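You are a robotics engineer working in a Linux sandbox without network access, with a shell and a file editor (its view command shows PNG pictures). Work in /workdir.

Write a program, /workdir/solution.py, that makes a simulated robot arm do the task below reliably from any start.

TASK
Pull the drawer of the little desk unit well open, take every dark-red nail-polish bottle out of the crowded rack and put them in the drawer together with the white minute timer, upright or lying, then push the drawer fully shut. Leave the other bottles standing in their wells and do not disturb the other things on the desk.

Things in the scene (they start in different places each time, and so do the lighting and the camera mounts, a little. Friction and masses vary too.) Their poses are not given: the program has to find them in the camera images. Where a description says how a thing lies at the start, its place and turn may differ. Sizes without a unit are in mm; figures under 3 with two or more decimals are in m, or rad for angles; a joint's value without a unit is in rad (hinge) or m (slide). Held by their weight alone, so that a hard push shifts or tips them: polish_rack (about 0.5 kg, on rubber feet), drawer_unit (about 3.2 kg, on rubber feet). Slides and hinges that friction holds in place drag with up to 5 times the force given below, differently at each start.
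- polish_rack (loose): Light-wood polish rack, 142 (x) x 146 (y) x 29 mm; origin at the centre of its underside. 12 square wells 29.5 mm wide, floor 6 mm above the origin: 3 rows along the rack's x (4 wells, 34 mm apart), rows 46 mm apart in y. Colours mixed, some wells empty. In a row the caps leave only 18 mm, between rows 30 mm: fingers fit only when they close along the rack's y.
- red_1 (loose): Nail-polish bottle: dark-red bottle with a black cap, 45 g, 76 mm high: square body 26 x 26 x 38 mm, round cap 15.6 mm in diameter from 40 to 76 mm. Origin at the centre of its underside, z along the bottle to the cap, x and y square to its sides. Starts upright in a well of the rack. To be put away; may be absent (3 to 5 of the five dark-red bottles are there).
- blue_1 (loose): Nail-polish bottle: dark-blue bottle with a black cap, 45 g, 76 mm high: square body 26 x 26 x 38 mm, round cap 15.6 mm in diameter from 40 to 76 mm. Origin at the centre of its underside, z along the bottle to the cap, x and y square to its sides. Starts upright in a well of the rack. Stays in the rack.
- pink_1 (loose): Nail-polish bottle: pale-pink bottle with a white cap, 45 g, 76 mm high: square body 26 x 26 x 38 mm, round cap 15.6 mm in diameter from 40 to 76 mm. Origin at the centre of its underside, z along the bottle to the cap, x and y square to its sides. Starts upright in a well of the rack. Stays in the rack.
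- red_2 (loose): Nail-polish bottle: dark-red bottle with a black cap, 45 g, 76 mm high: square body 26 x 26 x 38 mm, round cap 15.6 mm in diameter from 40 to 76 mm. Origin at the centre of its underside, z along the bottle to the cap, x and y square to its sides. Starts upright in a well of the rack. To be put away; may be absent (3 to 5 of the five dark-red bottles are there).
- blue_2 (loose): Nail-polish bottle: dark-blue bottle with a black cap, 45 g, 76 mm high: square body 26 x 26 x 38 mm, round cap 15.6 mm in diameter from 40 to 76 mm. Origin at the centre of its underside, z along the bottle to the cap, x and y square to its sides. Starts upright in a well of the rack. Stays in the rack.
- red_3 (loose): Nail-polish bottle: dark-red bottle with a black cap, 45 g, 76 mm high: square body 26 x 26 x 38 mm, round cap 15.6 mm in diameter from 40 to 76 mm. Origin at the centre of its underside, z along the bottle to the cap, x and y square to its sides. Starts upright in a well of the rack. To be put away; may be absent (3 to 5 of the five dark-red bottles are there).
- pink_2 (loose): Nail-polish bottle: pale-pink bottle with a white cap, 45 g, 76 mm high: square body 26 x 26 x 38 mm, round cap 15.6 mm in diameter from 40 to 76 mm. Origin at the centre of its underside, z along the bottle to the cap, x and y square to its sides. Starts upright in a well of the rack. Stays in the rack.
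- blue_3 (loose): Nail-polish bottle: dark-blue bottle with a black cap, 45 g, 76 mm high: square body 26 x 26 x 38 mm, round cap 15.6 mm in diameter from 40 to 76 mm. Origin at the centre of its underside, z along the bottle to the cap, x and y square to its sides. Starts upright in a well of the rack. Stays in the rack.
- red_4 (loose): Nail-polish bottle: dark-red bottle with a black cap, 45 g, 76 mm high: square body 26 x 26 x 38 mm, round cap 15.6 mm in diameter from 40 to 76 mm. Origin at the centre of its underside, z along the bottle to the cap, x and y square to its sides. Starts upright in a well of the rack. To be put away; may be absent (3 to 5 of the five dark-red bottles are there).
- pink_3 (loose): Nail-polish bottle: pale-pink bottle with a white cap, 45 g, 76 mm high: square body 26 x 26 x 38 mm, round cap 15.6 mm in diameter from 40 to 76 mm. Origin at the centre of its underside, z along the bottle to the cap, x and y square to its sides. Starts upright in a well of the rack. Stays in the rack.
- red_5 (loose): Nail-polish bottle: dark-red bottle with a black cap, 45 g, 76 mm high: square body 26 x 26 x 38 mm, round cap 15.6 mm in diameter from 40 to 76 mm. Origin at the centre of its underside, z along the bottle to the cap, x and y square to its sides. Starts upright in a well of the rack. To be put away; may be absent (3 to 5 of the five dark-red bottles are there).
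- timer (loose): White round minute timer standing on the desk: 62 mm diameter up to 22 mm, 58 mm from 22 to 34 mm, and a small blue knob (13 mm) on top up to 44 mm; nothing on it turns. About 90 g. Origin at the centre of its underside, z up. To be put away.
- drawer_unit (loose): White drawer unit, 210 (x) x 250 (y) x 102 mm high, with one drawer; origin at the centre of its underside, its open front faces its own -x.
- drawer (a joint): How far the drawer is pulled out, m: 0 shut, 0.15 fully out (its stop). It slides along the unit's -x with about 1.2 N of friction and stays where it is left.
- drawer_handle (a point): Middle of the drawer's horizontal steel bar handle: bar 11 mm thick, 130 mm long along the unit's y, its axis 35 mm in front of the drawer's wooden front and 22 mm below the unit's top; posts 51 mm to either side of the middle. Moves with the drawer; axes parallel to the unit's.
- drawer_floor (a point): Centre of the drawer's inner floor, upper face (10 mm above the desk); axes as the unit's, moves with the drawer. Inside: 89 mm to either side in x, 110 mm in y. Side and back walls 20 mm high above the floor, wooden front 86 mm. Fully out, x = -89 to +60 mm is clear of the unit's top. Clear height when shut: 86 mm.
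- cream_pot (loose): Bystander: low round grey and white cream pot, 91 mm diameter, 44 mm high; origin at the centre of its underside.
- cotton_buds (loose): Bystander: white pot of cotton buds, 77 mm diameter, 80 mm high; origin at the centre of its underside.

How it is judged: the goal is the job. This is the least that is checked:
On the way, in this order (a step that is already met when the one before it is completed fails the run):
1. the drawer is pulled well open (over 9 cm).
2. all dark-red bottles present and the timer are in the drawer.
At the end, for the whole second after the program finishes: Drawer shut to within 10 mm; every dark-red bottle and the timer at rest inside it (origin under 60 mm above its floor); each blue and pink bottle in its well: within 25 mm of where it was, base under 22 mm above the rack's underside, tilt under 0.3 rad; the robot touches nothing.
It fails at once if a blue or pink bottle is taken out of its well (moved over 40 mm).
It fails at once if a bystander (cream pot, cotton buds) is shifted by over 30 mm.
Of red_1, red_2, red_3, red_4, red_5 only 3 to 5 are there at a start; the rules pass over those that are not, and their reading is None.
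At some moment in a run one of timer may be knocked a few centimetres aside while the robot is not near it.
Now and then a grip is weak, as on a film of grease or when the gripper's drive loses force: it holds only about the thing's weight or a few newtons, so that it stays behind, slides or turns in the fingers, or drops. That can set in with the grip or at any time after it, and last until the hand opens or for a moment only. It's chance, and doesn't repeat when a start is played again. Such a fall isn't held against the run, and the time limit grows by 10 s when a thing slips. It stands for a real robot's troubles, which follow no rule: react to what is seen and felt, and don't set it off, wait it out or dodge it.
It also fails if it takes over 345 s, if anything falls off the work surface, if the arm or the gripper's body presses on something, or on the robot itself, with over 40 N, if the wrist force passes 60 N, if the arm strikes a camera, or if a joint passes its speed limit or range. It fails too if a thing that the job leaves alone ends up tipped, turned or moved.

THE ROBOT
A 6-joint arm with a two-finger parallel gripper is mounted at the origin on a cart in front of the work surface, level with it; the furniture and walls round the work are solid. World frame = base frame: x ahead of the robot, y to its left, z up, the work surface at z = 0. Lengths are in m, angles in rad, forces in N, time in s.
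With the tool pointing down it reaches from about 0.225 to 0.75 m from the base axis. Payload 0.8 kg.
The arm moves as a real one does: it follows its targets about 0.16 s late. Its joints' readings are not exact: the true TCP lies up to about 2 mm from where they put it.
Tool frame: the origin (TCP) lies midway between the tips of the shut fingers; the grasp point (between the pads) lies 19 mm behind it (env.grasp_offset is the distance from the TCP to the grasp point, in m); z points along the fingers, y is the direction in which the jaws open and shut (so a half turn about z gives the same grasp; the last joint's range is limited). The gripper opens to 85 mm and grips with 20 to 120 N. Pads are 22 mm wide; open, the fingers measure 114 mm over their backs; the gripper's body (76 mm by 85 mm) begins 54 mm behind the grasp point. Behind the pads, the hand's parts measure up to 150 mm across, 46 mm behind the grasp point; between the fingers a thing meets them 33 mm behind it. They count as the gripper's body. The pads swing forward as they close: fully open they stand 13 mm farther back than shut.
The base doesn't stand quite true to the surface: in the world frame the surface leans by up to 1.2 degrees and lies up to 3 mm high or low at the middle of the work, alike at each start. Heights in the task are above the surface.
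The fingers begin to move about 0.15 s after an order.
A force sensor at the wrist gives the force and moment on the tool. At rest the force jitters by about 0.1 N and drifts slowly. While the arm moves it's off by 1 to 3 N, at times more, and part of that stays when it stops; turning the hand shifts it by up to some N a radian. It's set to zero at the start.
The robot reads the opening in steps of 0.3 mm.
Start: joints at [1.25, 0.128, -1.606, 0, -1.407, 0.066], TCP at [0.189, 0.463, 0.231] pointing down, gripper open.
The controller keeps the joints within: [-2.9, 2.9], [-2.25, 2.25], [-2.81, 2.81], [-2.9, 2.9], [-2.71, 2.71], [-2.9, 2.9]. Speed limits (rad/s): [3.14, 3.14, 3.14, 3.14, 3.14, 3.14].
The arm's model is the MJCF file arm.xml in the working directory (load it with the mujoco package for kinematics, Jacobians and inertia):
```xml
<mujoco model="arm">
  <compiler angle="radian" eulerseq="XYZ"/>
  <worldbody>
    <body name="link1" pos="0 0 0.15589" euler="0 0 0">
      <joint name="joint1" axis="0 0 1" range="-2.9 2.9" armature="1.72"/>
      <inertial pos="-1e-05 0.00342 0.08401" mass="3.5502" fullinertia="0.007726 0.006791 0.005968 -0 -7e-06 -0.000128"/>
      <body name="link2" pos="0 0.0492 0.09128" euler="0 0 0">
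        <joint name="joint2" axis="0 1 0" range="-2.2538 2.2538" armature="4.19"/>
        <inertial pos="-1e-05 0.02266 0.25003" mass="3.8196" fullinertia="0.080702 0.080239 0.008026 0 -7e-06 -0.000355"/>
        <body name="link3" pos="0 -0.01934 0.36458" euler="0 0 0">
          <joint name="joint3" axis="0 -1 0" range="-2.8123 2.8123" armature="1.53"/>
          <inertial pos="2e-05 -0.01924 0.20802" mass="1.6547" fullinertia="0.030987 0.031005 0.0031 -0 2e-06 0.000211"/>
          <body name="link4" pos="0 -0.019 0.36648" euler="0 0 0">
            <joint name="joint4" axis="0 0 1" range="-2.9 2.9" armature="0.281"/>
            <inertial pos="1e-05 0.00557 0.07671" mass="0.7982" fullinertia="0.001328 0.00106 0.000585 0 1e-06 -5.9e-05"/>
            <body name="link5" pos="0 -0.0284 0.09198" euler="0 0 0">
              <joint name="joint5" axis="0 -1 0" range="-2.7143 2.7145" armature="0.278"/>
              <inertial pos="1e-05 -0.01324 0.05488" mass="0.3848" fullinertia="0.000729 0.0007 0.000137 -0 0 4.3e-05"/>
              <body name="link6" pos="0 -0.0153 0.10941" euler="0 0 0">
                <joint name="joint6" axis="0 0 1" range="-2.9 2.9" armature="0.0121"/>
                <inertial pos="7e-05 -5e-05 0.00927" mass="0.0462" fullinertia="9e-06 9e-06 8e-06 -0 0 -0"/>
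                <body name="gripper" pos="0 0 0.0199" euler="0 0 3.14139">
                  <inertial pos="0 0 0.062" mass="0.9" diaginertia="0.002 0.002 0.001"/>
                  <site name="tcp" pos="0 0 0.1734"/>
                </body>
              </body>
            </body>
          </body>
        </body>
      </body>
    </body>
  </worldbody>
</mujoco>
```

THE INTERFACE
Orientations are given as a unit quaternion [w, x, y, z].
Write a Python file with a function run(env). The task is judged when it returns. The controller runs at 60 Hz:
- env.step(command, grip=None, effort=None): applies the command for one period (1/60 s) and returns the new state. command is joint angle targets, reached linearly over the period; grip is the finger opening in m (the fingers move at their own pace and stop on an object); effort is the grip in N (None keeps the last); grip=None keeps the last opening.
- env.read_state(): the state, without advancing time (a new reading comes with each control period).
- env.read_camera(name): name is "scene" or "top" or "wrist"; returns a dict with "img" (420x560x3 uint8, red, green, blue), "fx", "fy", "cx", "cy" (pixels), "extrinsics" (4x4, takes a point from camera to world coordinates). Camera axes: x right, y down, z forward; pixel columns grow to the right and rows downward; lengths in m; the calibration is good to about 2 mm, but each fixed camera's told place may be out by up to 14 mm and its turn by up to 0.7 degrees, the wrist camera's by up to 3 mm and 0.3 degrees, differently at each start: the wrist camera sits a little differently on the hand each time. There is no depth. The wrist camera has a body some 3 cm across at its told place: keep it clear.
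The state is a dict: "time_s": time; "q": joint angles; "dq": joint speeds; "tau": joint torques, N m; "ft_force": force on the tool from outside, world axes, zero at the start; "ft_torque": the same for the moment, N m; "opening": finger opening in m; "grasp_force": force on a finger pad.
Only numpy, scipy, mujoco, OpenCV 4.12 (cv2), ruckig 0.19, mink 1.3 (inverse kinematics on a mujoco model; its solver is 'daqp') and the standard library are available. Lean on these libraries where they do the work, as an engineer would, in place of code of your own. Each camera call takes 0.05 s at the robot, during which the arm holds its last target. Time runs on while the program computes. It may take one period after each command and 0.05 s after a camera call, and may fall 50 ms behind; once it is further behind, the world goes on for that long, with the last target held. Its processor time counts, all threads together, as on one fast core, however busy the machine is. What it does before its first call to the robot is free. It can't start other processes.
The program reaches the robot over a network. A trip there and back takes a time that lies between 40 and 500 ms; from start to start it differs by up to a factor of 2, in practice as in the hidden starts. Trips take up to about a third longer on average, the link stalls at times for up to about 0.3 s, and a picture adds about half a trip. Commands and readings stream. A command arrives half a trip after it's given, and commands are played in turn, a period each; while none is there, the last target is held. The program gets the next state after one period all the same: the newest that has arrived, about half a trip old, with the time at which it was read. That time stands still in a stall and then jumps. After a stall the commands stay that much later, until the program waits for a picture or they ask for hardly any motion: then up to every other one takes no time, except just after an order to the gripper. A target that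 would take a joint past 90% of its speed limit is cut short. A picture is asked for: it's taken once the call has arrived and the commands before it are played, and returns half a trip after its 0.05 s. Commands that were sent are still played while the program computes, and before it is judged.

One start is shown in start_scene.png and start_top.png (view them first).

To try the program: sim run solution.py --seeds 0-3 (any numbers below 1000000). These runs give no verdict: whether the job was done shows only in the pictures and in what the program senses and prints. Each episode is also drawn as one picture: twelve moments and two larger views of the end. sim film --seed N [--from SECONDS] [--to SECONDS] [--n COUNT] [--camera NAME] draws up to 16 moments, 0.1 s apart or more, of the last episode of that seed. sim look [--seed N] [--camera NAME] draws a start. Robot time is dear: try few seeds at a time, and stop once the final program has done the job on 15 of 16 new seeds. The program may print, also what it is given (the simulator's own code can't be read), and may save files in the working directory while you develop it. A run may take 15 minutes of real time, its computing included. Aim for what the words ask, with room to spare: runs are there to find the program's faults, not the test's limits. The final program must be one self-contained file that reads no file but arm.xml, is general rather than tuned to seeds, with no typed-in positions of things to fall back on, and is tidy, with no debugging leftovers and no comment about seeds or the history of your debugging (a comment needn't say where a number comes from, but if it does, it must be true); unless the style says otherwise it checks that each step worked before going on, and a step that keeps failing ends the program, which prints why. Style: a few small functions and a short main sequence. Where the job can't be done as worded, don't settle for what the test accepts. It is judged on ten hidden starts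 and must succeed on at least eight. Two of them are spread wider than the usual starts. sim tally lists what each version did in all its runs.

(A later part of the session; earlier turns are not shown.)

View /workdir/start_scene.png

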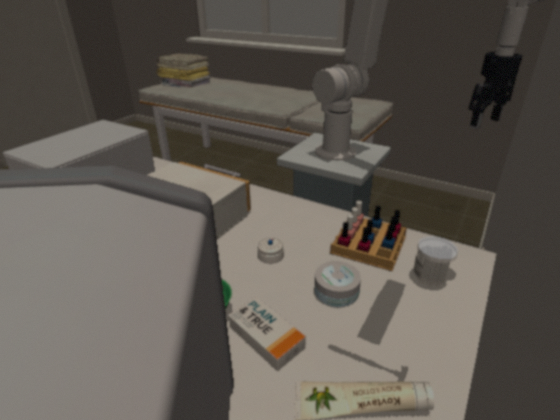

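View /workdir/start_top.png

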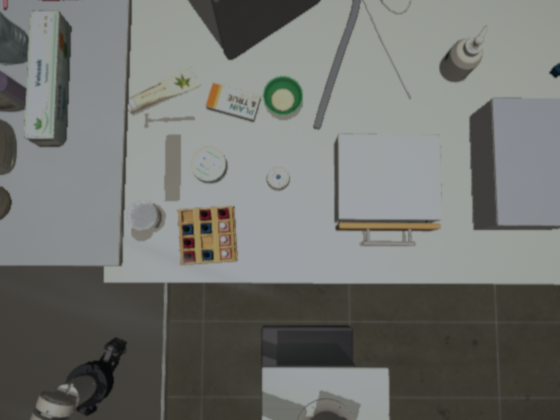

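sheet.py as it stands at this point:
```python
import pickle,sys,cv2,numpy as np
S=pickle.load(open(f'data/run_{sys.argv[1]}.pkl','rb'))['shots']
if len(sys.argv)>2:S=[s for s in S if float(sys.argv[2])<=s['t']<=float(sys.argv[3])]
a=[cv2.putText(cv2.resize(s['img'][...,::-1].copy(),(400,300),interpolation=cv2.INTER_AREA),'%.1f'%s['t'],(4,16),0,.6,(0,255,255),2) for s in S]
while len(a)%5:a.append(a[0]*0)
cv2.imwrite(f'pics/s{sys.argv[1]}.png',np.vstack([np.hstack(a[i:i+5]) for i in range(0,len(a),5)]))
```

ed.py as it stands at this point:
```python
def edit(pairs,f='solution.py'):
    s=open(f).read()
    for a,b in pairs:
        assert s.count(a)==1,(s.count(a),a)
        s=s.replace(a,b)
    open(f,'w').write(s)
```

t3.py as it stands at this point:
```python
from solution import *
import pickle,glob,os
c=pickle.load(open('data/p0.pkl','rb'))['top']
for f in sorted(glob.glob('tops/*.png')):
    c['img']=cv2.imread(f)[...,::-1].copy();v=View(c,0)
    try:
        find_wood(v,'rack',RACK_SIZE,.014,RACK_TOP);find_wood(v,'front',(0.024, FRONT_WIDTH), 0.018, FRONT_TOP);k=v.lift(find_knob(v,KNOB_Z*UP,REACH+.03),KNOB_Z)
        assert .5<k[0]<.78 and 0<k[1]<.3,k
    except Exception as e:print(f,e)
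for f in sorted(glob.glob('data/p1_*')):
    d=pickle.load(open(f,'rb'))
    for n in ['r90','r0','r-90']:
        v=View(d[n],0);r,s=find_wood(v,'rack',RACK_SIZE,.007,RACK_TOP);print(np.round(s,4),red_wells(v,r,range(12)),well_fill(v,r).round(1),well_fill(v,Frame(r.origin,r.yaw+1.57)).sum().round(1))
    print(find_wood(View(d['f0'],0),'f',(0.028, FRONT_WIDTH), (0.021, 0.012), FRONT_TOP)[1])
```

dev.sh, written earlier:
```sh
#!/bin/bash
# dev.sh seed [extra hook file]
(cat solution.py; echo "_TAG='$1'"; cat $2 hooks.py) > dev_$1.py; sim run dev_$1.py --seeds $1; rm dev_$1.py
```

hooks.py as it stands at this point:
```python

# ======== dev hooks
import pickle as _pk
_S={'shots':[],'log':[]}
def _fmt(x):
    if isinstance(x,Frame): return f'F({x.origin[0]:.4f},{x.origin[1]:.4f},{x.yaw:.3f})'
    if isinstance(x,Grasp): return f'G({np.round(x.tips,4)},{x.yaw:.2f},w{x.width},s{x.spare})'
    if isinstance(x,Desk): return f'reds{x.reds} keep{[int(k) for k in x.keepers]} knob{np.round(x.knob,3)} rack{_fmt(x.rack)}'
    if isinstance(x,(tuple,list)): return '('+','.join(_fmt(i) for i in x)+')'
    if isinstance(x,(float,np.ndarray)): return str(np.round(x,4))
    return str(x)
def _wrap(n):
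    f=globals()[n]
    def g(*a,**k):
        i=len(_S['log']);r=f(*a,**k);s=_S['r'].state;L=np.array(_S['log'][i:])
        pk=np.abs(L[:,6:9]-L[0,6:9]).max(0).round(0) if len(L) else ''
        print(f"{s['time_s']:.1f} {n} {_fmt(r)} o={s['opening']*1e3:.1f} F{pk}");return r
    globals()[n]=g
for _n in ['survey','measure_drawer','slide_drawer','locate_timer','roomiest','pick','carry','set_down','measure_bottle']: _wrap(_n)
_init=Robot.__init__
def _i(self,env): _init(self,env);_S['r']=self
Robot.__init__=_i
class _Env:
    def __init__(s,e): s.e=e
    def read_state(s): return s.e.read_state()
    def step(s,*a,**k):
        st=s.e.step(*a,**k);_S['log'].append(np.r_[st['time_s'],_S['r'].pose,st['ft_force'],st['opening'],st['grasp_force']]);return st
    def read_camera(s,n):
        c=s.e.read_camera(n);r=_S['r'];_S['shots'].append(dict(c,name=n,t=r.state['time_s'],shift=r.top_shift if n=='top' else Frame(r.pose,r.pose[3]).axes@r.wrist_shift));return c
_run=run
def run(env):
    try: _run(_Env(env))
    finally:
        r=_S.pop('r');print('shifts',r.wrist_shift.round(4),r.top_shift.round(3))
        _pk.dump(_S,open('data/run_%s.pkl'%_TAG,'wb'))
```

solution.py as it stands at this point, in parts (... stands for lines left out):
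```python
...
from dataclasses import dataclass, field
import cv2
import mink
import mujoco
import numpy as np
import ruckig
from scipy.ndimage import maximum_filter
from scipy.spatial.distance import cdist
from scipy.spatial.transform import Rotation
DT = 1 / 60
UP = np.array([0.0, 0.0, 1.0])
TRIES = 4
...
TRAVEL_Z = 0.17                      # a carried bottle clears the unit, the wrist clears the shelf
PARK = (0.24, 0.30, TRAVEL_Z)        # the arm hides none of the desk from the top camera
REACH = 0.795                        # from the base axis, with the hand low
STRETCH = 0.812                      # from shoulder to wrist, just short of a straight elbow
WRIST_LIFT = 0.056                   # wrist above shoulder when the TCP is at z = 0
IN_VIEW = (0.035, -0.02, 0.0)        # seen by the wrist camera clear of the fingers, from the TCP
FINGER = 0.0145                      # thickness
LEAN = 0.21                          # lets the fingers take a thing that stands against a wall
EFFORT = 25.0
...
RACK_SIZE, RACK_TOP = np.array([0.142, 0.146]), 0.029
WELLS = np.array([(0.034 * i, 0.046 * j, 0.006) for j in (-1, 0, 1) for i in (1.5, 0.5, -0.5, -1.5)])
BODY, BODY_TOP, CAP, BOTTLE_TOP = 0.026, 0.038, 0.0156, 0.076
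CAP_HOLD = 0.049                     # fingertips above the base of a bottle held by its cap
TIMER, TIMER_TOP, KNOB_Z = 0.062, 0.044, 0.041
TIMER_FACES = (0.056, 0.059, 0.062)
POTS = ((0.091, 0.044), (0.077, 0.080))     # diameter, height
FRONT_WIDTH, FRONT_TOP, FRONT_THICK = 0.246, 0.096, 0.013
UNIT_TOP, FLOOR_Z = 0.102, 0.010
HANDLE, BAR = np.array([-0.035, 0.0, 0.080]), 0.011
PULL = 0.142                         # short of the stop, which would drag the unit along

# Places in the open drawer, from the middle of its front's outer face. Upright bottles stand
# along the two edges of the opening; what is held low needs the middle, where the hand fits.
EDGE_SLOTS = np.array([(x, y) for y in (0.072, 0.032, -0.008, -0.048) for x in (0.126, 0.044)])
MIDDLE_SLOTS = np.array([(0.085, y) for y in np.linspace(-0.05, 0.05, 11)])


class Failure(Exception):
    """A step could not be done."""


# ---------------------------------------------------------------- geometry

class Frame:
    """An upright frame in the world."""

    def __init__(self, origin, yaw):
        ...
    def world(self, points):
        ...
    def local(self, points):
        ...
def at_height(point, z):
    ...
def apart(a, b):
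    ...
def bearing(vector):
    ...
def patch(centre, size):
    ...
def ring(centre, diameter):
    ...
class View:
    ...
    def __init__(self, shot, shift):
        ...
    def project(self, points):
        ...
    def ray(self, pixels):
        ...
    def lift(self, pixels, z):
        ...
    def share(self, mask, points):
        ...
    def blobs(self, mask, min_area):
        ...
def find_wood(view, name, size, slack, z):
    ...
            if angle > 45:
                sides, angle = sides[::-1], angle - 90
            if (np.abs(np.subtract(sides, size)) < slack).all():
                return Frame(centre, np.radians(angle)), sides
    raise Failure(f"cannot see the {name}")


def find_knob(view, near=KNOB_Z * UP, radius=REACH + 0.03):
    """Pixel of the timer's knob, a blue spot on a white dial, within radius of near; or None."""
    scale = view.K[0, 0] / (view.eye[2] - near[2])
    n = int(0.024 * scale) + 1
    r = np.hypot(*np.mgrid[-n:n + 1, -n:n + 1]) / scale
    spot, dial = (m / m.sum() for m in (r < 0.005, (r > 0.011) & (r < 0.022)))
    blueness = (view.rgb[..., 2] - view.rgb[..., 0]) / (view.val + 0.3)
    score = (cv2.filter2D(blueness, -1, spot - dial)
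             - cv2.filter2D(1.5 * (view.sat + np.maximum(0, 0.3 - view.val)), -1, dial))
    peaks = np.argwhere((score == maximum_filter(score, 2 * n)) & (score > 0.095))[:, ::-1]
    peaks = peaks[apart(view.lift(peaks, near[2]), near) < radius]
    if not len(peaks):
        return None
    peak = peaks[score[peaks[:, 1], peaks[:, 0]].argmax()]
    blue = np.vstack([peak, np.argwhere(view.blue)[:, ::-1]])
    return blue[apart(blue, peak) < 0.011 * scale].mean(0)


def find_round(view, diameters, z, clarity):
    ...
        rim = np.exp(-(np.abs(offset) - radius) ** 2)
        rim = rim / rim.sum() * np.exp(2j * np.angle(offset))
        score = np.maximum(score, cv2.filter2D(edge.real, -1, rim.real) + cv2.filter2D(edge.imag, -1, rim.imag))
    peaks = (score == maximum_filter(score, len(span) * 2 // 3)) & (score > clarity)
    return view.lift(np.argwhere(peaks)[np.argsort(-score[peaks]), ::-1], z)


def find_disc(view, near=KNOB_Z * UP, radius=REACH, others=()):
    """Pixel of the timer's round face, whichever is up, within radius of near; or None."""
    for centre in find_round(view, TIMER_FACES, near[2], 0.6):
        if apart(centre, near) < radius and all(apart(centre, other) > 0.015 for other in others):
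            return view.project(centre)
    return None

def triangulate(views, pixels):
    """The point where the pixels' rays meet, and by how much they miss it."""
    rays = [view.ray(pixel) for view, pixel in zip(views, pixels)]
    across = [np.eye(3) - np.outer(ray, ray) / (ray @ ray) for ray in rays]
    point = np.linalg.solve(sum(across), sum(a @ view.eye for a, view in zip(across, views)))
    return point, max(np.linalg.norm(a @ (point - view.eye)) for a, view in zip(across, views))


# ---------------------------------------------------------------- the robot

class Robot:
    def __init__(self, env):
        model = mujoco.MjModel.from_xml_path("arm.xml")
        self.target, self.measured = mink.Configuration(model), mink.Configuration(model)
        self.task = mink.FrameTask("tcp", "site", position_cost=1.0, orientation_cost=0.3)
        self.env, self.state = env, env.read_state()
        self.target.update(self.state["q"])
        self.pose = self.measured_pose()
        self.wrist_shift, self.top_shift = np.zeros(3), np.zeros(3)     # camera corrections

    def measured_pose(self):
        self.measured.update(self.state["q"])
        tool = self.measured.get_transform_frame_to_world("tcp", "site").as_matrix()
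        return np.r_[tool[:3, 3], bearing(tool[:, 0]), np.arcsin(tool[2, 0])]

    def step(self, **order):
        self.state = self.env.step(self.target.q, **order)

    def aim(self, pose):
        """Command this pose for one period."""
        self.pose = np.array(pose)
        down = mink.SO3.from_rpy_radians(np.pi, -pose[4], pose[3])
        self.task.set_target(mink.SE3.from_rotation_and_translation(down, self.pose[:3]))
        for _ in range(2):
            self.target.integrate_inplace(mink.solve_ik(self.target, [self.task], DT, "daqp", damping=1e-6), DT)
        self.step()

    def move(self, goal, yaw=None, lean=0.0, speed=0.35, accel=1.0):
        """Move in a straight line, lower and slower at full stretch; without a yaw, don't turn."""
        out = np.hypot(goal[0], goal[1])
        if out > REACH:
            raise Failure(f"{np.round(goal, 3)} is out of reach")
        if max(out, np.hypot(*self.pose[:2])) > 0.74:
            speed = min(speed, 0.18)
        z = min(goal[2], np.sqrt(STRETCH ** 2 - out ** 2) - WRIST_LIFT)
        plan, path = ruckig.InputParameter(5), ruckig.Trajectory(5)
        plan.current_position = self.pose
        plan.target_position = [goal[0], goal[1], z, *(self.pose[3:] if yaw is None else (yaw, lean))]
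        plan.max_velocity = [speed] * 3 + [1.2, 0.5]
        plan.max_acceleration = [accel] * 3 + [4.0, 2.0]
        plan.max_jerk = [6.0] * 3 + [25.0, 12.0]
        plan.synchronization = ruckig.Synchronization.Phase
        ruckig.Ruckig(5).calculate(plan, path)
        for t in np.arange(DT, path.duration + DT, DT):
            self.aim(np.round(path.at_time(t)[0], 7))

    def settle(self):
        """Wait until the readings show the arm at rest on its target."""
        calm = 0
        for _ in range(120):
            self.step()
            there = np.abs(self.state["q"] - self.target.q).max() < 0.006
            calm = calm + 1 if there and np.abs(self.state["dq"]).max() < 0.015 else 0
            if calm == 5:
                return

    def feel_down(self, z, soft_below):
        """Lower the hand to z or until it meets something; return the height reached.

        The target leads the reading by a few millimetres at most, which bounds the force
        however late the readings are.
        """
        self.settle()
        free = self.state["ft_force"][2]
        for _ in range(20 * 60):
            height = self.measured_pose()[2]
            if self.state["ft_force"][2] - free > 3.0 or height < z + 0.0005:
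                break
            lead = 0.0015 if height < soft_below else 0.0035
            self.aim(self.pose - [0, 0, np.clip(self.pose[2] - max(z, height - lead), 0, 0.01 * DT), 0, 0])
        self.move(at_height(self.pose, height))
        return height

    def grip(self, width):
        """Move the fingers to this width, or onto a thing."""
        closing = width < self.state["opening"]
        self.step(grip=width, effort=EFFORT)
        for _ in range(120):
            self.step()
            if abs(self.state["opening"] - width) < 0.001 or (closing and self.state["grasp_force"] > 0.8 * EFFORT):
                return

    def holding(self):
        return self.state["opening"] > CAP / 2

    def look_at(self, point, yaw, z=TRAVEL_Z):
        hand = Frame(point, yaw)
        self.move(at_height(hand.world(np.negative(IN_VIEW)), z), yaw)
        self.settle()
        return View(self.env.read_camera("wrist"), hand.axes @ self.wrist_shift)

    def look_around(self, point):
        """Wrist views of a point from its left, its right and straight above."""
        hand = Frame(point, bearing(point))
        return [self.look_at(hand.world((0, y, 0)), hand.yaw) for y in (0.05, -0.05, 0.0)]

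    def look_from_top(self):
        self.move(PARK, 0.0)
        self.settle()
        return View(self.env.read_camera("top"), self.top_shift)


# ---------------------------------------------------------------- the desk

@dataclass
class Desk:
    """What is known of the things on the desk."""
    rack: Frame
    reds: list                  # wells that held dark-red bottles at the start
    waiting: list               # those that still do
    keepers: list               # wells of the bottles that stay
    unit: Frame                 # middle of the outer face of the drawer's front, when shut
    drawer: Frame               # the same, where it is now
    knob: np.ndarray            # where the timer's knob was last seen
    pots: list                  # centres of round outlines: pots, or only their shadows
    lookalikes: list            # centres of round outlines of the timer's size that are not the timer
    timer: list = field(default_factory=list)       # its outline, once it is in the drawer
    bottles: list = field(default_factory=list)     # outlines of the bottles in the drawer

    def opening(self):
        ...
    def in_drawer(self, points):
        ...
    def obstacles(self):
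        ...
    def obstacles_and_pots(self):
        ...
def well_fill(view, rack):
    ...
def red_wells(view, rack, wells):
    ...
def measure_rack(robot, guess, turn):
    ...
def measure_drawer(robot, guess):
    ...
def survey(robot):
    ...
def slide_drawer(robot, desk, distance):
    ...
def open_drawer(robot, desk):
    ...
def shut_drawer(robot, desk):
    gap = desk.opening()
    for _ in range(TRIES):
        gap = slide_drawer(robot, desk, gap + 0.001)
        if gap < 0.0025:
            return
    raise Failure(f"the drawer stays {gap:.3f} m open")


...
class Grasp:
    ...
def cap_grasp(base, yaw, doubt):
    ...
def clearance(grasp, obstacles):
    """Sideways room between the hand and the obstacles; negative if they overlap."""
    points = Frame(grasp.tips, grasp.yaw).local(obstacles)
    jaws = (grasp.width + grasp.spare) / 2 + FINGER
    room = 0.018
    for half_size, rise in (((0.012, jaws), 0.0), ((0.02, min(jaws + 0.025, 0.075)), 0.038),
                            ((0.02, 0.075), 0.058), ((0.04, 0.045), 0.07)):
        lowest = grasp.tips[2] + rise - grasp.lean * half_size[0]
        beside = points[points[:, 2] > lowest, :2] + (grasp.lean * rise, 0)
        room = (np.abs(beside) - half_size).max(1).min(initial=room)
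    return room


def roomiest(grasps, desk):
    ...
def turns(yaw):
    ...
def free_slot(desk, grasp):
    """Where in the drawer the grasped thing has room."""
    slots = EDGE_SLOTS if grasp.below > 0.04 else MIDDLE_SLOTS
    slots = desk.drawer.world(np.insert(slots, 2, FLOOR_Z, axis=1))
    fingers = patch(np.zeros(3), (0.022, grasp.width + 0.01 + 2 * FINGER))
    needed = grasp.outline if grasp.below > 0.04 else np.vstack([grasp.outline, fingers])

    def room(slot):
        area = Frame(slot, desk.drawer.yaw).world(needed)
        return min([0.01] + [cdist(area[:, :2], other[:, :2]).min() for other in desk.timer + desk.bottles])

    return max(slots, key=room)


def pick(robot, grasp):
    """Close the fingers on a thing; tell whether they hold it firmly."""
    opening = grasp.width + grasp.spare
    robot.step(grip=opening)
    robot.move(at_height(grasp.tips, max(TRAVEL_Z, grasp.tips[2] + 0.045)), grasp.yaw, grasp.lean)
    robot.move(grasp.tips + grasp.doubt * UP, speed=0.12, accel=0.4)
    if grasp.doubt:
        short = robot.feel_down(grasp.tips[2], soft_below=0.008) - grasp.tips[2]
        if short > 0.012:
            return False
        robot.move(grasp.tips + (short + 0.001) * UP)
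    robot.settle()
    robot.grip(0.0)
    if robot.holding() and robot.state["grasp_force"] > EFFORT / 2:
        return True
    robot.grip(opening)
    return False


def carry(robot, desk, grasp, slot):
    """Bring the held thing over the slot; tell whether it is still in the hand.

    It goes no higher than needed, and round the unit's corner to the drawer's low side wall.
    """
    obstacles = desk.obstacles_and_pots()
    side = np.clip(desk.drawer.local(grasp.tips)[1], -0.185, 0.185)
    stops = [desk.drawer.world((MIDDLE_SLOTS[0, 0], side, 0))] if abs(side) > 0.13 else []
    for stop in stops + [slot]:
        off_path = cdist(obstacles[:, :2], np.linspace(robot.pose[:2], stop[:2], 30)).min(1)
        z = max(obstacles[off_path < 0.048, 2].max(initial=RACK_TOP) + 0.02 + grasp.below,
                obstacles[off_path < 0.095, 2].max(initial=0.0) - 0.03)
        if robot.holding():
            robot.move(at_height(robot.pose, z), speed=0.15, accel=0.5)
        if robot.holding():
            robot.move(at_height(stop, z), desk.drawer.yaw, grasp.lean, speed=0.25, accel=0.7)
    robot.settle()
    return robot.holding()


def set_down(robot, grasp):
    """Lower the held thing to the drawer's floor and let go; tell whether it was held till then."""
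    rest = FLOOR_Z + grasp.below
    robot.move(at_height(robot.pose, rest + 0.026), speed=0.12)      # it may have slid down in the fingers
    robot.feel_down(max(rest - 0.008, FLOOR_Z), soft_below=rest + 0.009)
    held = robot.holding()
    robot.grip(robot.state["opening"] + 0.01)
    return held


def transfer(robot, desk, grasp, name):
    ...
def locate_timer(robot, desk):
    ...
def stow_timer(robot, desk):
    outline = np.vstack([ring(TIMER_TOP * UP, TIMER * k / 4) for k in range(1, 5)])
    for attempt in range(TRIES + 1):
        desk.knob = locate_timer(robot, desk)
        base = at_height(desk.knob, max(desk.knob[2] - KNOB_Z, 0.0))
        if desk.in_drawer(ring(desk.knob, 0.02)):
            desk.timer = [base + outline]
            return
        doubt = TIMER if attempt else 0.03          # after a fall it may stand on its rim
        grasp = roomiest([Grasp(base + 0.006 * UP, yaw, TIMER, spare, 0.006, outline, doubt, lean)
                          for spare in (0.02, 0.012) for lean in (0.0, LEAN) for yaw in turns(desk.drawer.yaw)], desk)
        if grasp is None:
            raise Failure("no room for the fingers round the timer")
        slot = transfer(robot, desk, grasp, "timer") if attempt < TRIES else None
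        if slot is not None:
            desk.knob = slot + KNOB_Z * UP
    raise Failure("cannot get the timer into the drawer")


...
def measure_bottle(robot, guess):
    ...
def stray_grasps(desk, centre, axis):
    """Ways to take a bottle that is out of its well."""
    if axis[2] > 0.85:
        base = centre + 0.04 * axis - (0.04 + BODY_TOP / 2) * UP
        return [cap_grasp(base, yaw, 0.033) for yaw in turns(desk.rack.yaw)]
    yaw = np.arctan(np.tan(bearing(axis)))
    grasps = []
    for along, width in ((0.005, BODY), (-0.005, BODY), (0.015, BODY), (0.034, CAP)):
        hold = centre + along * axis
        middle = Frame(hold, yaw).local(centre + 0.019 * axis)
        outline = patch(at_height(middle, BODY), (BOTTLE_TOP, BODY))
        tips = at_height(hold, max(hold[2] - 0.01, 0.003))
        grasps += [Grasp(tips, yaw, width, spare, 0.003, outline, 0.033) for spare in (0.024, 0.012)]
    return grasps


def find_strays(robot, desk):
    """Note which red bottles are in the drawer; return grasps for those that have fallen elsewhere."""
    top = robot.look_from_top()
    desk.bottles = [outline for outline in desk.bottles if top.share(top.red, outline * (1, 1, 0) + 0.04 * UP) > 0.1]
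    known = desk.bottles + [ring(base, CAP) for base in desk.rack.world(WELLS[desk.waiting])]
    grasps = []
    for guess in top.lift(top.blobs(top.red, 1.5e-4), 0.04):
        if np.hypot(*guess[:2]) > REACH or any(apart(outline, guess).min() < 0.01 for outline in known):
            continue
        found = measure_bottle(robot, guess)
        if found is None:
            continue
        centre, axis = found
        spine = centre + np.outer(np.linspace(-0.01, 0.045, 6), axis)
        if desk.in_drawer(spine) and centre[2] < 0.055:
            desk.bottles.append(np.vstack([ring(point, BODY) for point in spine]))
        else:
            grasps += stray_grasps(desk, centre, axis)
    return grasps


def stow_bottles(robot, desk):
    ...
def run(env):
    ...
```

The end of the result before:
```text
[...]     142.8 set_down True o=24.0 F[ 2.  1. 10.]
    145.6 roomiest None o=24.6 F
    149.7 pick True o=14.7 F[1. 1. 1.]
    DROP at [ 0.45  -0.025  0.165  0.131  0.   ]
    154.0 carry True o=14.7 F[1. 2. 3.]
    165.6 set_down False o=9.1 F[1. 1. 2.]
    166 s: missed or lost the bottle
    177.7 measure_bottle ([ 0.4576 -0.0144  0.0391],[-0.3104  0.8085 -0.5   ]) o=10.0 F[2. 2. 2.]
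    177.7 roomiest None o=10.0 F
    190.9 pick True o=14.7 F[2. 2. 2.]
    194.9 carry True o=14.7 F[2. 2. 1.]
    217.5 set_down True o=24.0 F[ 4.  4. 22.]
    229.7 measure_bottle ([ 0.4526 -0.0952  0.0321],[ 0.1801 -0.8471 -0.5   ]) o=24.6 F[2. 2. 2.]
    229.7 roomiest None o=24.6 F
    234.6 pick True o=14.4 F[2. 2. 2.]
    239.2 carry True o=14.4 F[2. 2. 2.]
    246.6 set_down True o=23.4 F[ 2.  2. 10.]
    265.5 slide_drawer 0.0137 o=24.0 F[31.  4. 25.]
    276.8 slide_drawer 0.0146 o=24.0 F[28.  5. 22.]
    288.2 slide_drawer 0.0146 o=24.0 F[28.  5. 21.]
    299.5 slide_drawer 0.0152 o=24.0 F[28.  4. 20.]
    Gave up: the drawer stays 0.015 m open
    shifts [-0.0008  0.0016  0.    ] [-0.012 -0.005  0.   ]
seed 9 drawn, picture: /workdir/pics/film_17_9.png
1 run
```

```bash
cd /workdir; python3 sheet.py 9 165 270; python3 -c "
import numpy as np,pickle
np.set_printoptions(precision=4,suppress=True,linewidth=190)
for s,a,b,k in [(4,45,67,70),(9,195,217,70),(9,256,264,25)]:
    L=np.array(pickle.load(open(f'data/run_{s}.pkl','rb'))['log']);print(s);print(L[(L[:,0]>a)&(L[:,0]<b)][::k][:,[0,1,3,6,8,9,10]].T)
"
```

View /workdir/pics/s9.png

```text
4
[[45.0083 46.1417 47.2667 48.5333 49.6833 50.8667 52.0167 53.1917 54.3417 55.5333 56.7    57.8667 59.0333 60.2    61.3083 62.5333 63.6417 64.8583 66.025 ]
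 [ 0.5303  0.5303  0.5303  0.5303  0.5303  0.5303  0.5303  0.5303  0.5303  0.5303  0.5303  0.5303  0.5303  0.5303  0.5303  0.5303  0.5303  0.5303  0.5303]
 [ 0.072   0.042   0.042   0.042   0.042   0.042   0.042   0.042   0.042   0.042   0.042   0.042   0.042   0.042   0.042   0.042   0.042   0.042   0.042 ]
 [-0.2542 -4.684  -4.2579 -4.4235 -4.21   -4.4205 -4.1865 -4.5174 -4.2162 -4.349  -4.2594 -4.4376 -4.3243 -4.5133 -4.3645 -4.3424 -4.4393 -4.5815 -4.3786]
 [-0.6466 23.7799 25.2005 25.3997 25.2501 25.3711 25.3536 25.337  25.3465 25.2488 25.418  25.4895 25.3866 25.3674 25.4757 25.2736 25.5164 25.4372 25.4412]
 [ 0.0621 -0.      0.      0.      0.      0.      0.      0.      0.      0.      0.      0.      0.      0.      0.      0.      0.      0.      0.    ]
 [ 0.2233 12.0196 12.7754 12.7746 12.7743 12.7742 12.7739 12.7741 12.7738 12.7736 12.7736 12.7736 12.7734 12.7735 12.7731 12.7728 12.7729 12.773  12.7732]]
9
[[195.0083 196.2    197.2917 198.5333 199.6667 200.8667 201.9583 203.1833 204.3    205.5333 206.7083 207.8667 208.95   210.1917 211.3417 212.5    213.7    214.8667 215.9583]
 [  0.4505   0.4505   0.4505   0.4505   0.4505   0.4505   0.4505   0.4505   0.4505   0.4505   0.4505   0.4505   0.4505   0.4505   0.4505   0.4505   0.4505   0.4505   0.4505]
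 [  0.164    0.085    0.085    0.085    0.085    0.085    0.085    0.085    0.085    0.085    0.085    0.085    0.085    0.085    0.085    0.085    0.085    0.085    0.085 ]
 [ -2.3559  -2.0229  -5.4763  -5.5359  -5.6507  -5.6209  -5.6152  -5.54    -5.6515  -5.6636  -5.4611  -5.7497  -5.6021  -5.4707  -5.4182  -5.5436  -5.575   -5.5089  -5.6564]
 [ -0.7798  -0.9586  19.0813  19.233   19.1046  19.0363  19.0985  19.3109  19.1664  19.1148  19.2768  19.1446  19.29    19.1781  19.2391  19.2158  19.2142  19.1929  19.1808]
 [  0.0147   0.0147   0.0147   0.0147   0.0147   0.0147   0.0147   0.0147   0.0147   0.0147   0.0147   0.0147   0.0147   0.0147   0.0147   0.0147   0.0147   0.0147   0.0147]
 [ 26.0297  26.0289  28.0008  28.0014  28.0014  28.0012  28.0013  28.0012  28.001   28.0012  28.0012  28.0012  28.0012  28.001   28.0012  28.0011  28.0009  28.001   28.0012]]
9
[[256.0167 256.4167 256.8    257.25   257.6667 258.0917 258.4917 258.9333 259.3333 259.7583 260.175  260.6    261.0167 261.4167 261.8417 262.2667 262.6833 263.1    263.5    263.9167]
 [  0.3816   0.3817   0.39     0.4123   0.4415   0.4707   0.4996   0.5192   0.5249   0.5249   0.5249   0.5249   0.5249   0.5241   0.5229   0.5229   0.5229   0.5238   0.541    0.5622]
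 [  0.066    0.066    0.066    0.066    0.066    0.066    0.066    0.066    0.066    0.066    0.066    0.066    0.066    0.066    0.066    0.0666   0.1273   0.1411   0.1643   0.1929]
 [ -0.4824  -0.0629   0.0011  -3.0763  -2.34    -3.2764  -2.8947  -3.6861 -14.5986 -26.8833 -27.4386 -27.573  -27.4889 -27.4546 -27.7071 -10.3771 -10.3772  -0.4822  -0.2825   1.2659]
 [  0.2188  -0.215   -0.1427   1.4403  -0.8063   1.2456   2.5933   2.7034  11.6548  20.6377  20.9368  21.1918  21.1278  21.1585  20.9869   6.5648   6.4234   0.9205  -0.2658  -0.2732]
 [  0.027    0.0149   0.0149   0.0149   0.0149   0.0149   0.0149   0.0149   0.0149   0.0149   0.0149   0.0149   0.0149   0.0149   0.0149   0.024    0.024    0.024    0.024    0.024 ]
 [  0.       0.       0.       1.3356   1.4011   1.4849   1.5002   1.5238   7.3148  13.6624  13.9414  13.945   13.9448  13.9449  13.9449   5.2033   5.2343   0.       0.       0.    ]]
```

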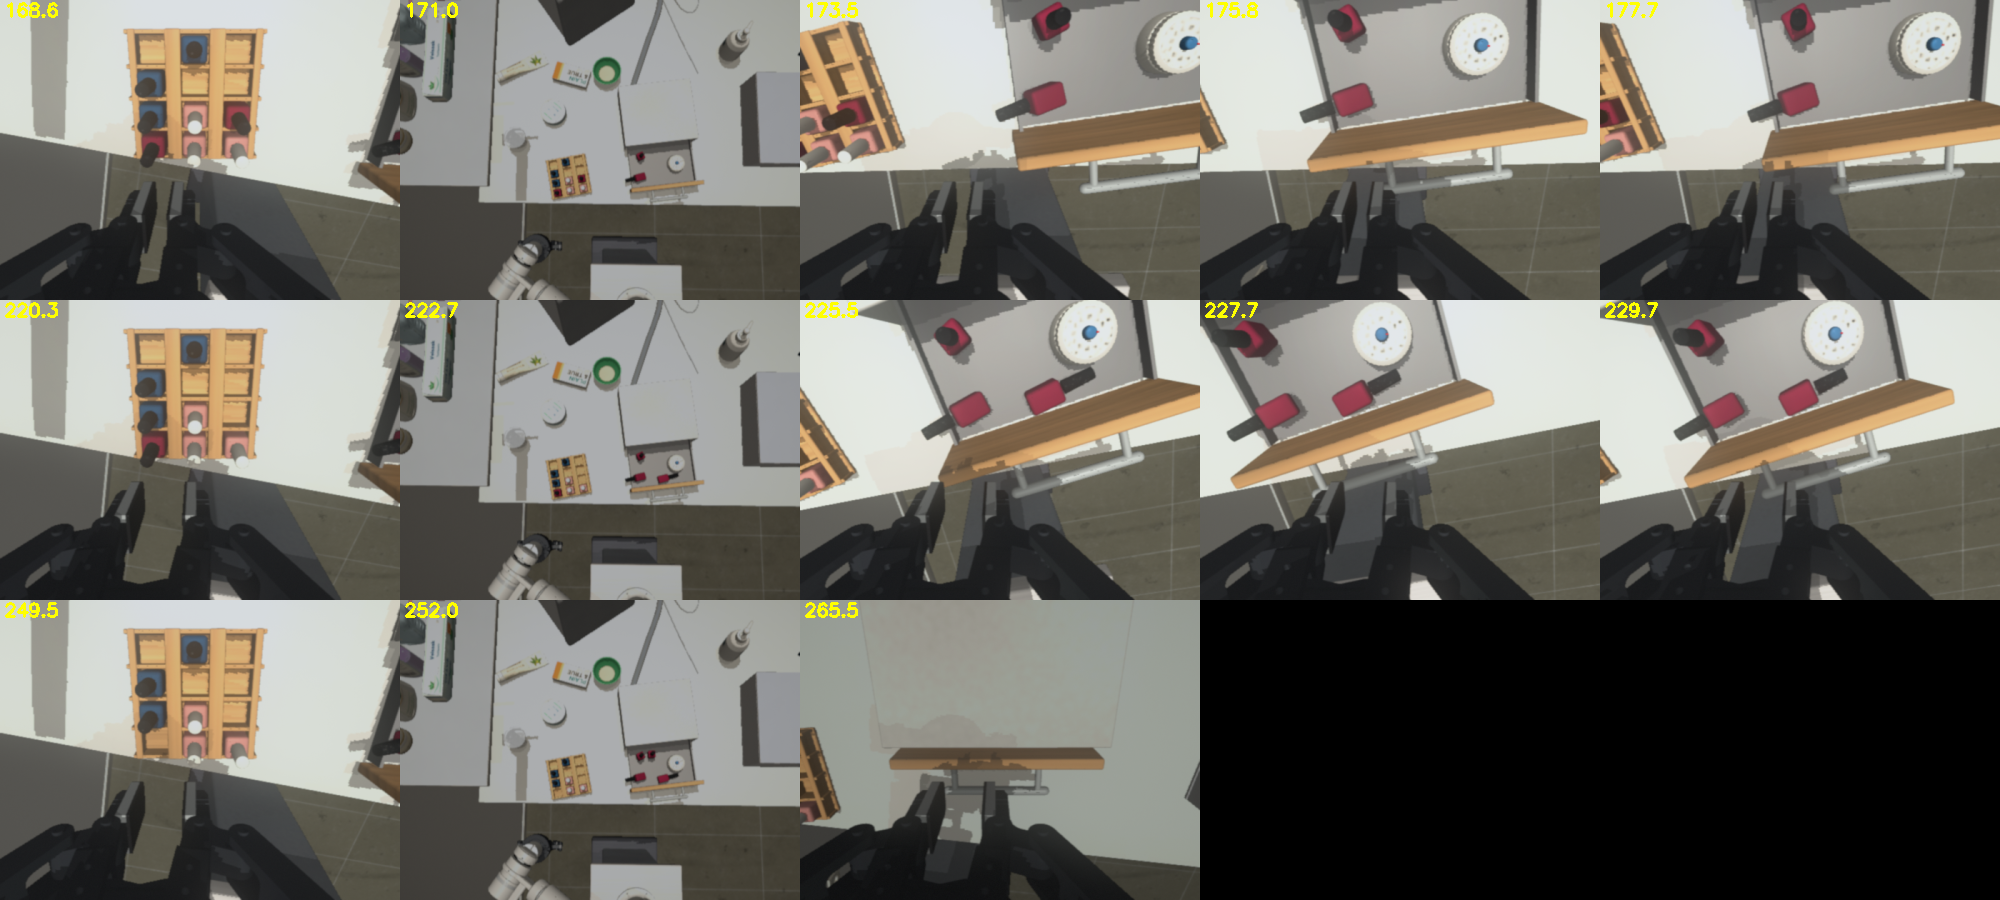

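```bash
cd /workdir; python3 - <<'E'
from ed import edit
def block(a,b,new):
    s=open('solution.py').read();i=s.index(a);j=s.index(b,i);open('solution.py','w').write(s[:i]+new+s[j:])
block("# Places in the open drawer","\n\nclass Failure",'''# Places in the open drawer, from the middle of its front's outer face, the best first. Upright
# bottles keep away from the low side walls, over which they could topple. What is held low
# needs the middle of the opening, where the hand's body fits.
MIDDLE = 0.085
UPRIGHT_SLOTS = np.array([(0.126, -0.008), (0.044, -0.008), (0.126, 0.03), (0.044, 0.03), (MIDDLE, 0.02),
                          (0.126, -0.046), (0.044, -0.046), (MIDDLE, -0.04), (0.126, 0.068), (0.044, 0.068)])
LOW_SLOTS = np.array([(MIDDLE, y) for y in np.linspace(-0.05, 0.06, 12)])
''')
edit([
("EDGE_SLOTS if grasp.below > 0.04 else MIDDLE_SLOTS\n    slots = desk.drawer.world(np.insert(slots, 2,","desk.drawer.world(np.insert(UPRIGHT_SLOTS if upright else LOW_SLOTS, 2,"),
("    slots = desk.drawer.world(np.insert(UP","    upright = grasp.below == CAP_HOLD\n    slots = desk.drawer.world(np.insert(UP"),
("grasp.outline if grasp.below > 0.04 else","grasp.outline if upright else"),
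("MIDDLE_SLOTS[0, 0]","MIDDLE"),
("for other in desk.timer + desk.bottles])","for other in taken])"),
("\n    def room(slot):","    taken = desk.timer + desk.bottles + desk.strays\n\n    def room(slot):"),
("# outlines of the bottles in the drawer\n","# outlines of the bottles in the drawer\n    strays: list = field(default_factory=list)      # outlines of bottles that have fallen elsewhere\n"),
("    grasps = []\n    for guess","    grasps, desk.strays = [], []\n    for guess"),
("""        if desk.in_drawer(spine) and centre[2] < 0.055:
            desk.bottles.append(np.vstack([ring(point, BODY) for point in spine]))
        else:
""","""        outline = np.vstack([ring(point, BODY) for point in spine])
        if desk.in_drawer(spine) and centre[2] < 0.055:
            desk.bottles.append(outline)
        else:
            desk.strays.append(outline)
"""),
("np.linspace(-0.01, 0.045, 6)","np.linspace(-0.013, 0.051, 6)"),
("0:121:10","0:101:10"),("hold[2] - 0.01,","hold[2] - 0.012,"),
("((0.02, 0.075), 0.058)","((0.02, min(0.06 + 0.27 * jaws, 0.075)), 0.058)"),
("def feel_down(self, z, soft_below):\n        \"\"\"Lower the hand to z or until it meets something; return the height reached.\n\n        The target leads","def feel_down(self, start, z, soft_below):\n        \"\"\"Lower the hand to z or until it meets something; return the height reached.\n\n        From start down the target leads"),
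("the reading by a few millimetres at most, which bounds the force\n        however late","the reading by a few millimetres at most, which\n        bounds the force however late"),
("""        self.settle()
        free = self.state["ft_force"][2]
""","""        self.settle()
        free = self.state["ft_force"][2]
        self.move(at_height(self.pose, start), speed=0.12, accel=0.4)
        self.settle()
"""),
("""    robot.move(grasp.tips + grasp.doubt * UP, speed=0.12, accel=0.4)
    if grasp.doubt:
        short = robot.feel_down(grasp.tips[2], soft_below=0.008) - grasp.tips[2]
        if short > 0.012:
            return False
        robot.move(grasp.tips + (short + 0.001) * UP)
""","""    z = grasp.tips[2]
    if grasp.doubt:
        z = robot.feel_down(z + grasp.doubt, z, soft_below=0.008) + 0.001
        if z > grasp.tips[2] + 0.012:
            return False
    robot.move(at_height(grasp.tips, z), speed=0.12, accel=0.4)
"""),
("""    robot.move(at_height(robot.pose, rest + 0.026), speed=0.12)      # it may have slid down in the fingers
    robot.feel_down(max(""","""    top = FLOOR_Z + grasp.outline[:, 2].max()       # it may have slid down in the fingers, or out of them
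    robot.feel_down(top + 0.004, max("""),
("""        gap = slide_drawer(robot, desk, gap + 0.001)
        if gap < 0.0025:
            return
""","""        before, gap = gap, slide_drawer(robot, desk, gap + 0.001)
        if gap < 0.0025:
            return
        if gap > before - 0.001:
            break
"""),
("""range(TRIES + 1):
        desk.knob""","""range(TRIES + 1):
        desk.knob"""),
("""        doubt = TIMER if""","""        if attempt == TRIES:
            raise Failure("cannot get the timer into the drawer")
        doubt = TIMER if"""),
(""" "timer") if attempt < TRIES else None""",""" "timer")"""),
("""KNOB_Z * UP
    raise Failure("cannot get the timer into the drawer")
""","KNOB_Z * UP\n"),
("""        grasp = roomiest([Grasp(base + 0.006 * UP, yaw, TIMER, spare, 0.006, outline, doubt, lean)
                          for spare in (0.02, 0.012) for lean in (0.0, LEAN) for yaw in turns(desk.drawer.yaw)], desk)
""","""        grasps = [Grasp(base + 0.006 * UP, yaw, TIMER, spare, 0.006, outline, doubt, lean)
                  for spare in (0.02, 0.012) for lean in (0.0, LEAN) for yaw in turns(desk.drawer.yaw)]
        grasp = roomiest(grasps, desk)
"""),
("free > 3.0","free > 4.0"),
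])
E
sed -i "s/'roomiest',//; s/'measure_drawer',//" hooks.py
for s in 100 101 102 103; do ./dev.sh $s > log_$s.txt 2>&1 & done; wait; cat log_10{0,1,2,3}.txt; for s in $(seq 2000 2139); do p=$(sim look --seed $s --camera top | cut -d' ' -f2); mv $p tops/$s.png; done; python3 t3.py | grep tops
```

```text
seed 100: ran (146.98 s, 0.14 s of it while the program computed)
  peaks (forces smoothed over 0.04 s; joint_speed as a share of its limit): {'wrist_N': 10.12, 'joint_speed': 0.7}
  printed:
    13.9 survey reds[2, 5, 7, 9] keep[0, 1, 3, 4, 10, 11] knob[0.639 0.07  0.041] rackF(0.5610,0.2117,-0.311) o=85.3 F[5. 6. 2.]
    24.7 slide_drawer 0.0269 o=24.0 F[7. 2. 3.]
    30.3 locate_timer [0.6745 0.0721 0.041 ] o=24.0 F[2. 2. 2.]
    40.0 pick True o=60.7 F[4. 5. 3.]
    44.5 carry True o=60.7 F[3. 5. 4.]
    52.0 set_down True o=69.7 F[ 3.  2. 10.]
    57.8 locate_timer [ 0.5137 -0.1988  0.0511] o=70.6 F[2. 2. 2.]
    63.9 pick True o=14.7 F[1. 1. 2.]
    68.2 carry True o=14.7 F[2. 3. 4.]
    75.0 set_down True o=23.7 F[2. 2. 9.]
    81.7 pick True o=14.7 F[1. 1. 2.]
    86.1 carry True o=14.7 F[2. 3. 4.]
    93.3 set_down True o=23.7 F[ 2.  2. 10.]
    99.6 pick True o=14.7 F[1. 1. 1.]
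    104.0 carry True o=14.7 F[2. 4. 3.]
    110.8 set_down True o=24.0 F[2. 2. 9.]
    117.2 pick True o=14.7 F[1. 1. 2.]
    121.8 carry True o=14.7 F[2. 2. 5.]
    128.9 set_down True o=24.0 F[ 2.  2. 10.]
    145.2 slide_drawer -0.0001 o=24.0 F[6. 3. 3.]
    Drawer shut on the timer and 4 of 4 red bottles.
    shifts [0.0017 0.0002 0.    ] [0.009 0.02  0.   ]
seed 100 drawn, picture: /workdir/pics/film_19_100.png
1 run
seed 101: ran (198.36 s, 0.16 s of it while the program computed)
  peaks (forces smoothed over 0.04 s; joint_speed as a share of its limit): {'wrist_N': 16.04, 'joint_speed': 0.7}
  printed:
    15.8 survey reds[0, 1, 4, 7, 9] keep[2, 3, 5, 6, 10, 11] knob[0.657 0.087 0.041] rackF(0.4708,0.2487,0.076) o=85.3 F[7. 7. 2.]
    28.9 slide_drawer 0.0266 o=24.0 F[ 7.  3. 12.]
    35.5 locate_timer [0.6015 0.1054 0.0391] o=24.0 F[2. 2. 2.]
    46.6 pick True o=60.7 F[ 4.  5. 13.]
    50.9 carry True o=60.7 F[4. 5. 2.]
    60.4 set_down True o=70.0 F[ 3.  3. 13.]
    67.0 locate_timer [ 0.4213 -0.1464  0.0487] o=70.6 F[4. 2. 1.]
    73.9 pick True o=14.7 F[2. 2. 3.]
    78.3 carry True o=14.7 F[2. 3. 6.]
    87.2 set_down True o=23.7 F[ 3.  2. 12.]
    94.2 pick True o=14.7 F[1. 1. 2.]
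    98.5 carry True o=14.7 F[2. 2. 5.]
    107.2 set_down True o=24.0 F[ 3.  1. 12.]
    114.4 pick True o=14.7 F[2. 1. 2.]
    118.8 carry True o=15.2 F[2. 2. 4.]
    130.5 set_down True o=24.3 F[1. 1. 2.]
    137.3 pick True o=14.7 F[1. 1. 1.]
    141.6 carry True o=14.7 F[3. 1. 2.]
    149.8 set_down True o=24.0 F[ 3.  1. 12.]
    156.8 pick True o=14.7 F[1. 1. 2.]
    161.4 carry True o=14.7 F[2. 2. 4.]
    169.8 set_down True o=23.7 F[ 3.  1. 11.]
    186.7 slide_drawer 0.0037 o=24.0 F[10.  5.  4.]
    196.3 slide_drawer 0.0032 o=24.0 F[9. 2. 3.]
    Gave up: the drawer stays 0.003 m open
    shifts [0.0012 0.0002 0.    ] [0.002 0.004 0.   ]
seed 101 drawn, picture: /workdir/pics/film_18_101.png
1 run
seed 102: ran (126.46 s, 0.16 s of it while the program computed)
  peaks (forces smoothed over 0.04 s; joint_speed as a share of its limit): {'wrist_N': 11.41, 'joint_speed': 0.69}
  printed:
    14.1 survey reds[7, 10, 11] keep[0, 1, 2, 4, 5, 6] knob[0.673 0.088 0.041] rackF(0.4866,0.1211,-0.128) o=85.3 F[2. 2. 2.]
    24.9 slide_drawer 0.0248 o=24.0 F[5. 2. 4.]
    30.3 locate_timer [0.6702 0.0881 0.0363] o=24.0 F[3. 3. 2.]
    40.0 pick True o=60.7 F[ 3.  1. 13.]
    44.5 carry True o=60.7 F[2. 2. 2.]
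    52.7 set_down True o=69.7 F[ 3.  2. 11.]
    58.4 locate_timer [ 0.464  -0.1694  0.0457] o=70.6 F[1. 3. 1.]
    63.9 pick True o=14.7 F[1. 1. 1.]
    67.8 carry True o=14.7 F[2. 2. 2.]
    74.6 set_down True o=23.7 F[ 2.  2. 10.]
    80.6 pick True o=14.7 F[1. 1. 1.]
    84.7 carry True o=14.7 F[3. 2. 3.]
    91.8 set_down True o=23.7 F[ 2.  1. 11.]
    97.7 pick True o=14.7 F[1. 1. 1.]
    101.8 carry True o=14.7 F[1. 2. 3.]
    108.8 set_down True o=24.0 F[ 2.  2. 11.]
    124.7 slide_drawer -0.0003 o=24.0 F[9. 3. 7.]
    Drawer shut on the timer and 3 of 3 red bottles.
    shifts [-0.0017  0.0002  0.    ] [-0.011 -0.01   0.   ]
seed 102 drawn, picture: /workdir/pics/film_20_102.png
1 run
seed 103: ran (126.02 s, 0.12 s of it while the program computed)
  peaks (forces smoothed over 0.04 s; joint_speed as a share of its limit): {'wrist_N': 8.88, 'joint_speed': 0.46}
  printed:
    15.0 survey reds[0, 5, 7] keep[1, 2, 3, 4, 9, 10, 11] knob[0.63  0.177 0.041] rackF(0.5038,0.2919,0.266) o=85.3 F[5. 4. 2.]
    26.1 slide_drawer 0.026 o=24.0 F[6. 4. 3.]
    32.0 locate_timer [0.6161 0.2218 0.0398] o=24.0 F[2. 2. 2.]
    41.5 pick True o=60.7 F[7. 1. 6.]
    45.7 carry True o=60.7 F[3. 2. 5.]
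    53.5 set_down True o=69.7 F[1. 1. 4.]
    59.3 locate_timer [ 0.5406 -0.2181  0.0507] o=70.6 F[2. 2. 3.]
    65.9 pick True o=14.7 F[2. 2. 3.]
    70.7 carry True o=14.7 F[3. 3. 6.]
    77.5 set_down True o=23.7 F[2. 1. 9.]
    84.2 pick True o=14.7 F[2. 1. 2.]
    88.9 carry True o=14.7 F[2. 2. 5.]
    95.7 set_down True o=24.0 F[ 2.  2. 10.]
    102.2 pick True o=14.7 F[1. 1. 1.]
    106.8 carry True o=14.7 F[2. 2. 3.]
    113.5 set_down True o=24.0 F[1. 1. 8.]
    124.2 measure_bottle ([0.4439 0.3277 0.0256],[0. 0. 1.]) o=24.6 F[2. 2. 1.]
    Gave up: no room for the fingers round a fallen bottle
    shifts [0.0009 0.0018 0.    ] [ 0.002 -0.022  0.   ]
seed 103 drawn, picture: /workdir/pics/film_21_103.png
1 run
tops/2012.png [0.62790648 0.30278557 0.041     ]
tops/2027.png [0.60431184 0.31523004 0.041     ]
tops/2041.png [0.66789883 0.31501409 0.041     ]
tops/2052.png [0.60391815 0.32382667 0.041     ]
tops/2068.png [0.6154503  0.30336973 0.041     ]
tops/2116.png axis -1 is out of bounds for array of dimension 0
tops/2136.png [0.58233255 0.32169276 0.041     ]
```

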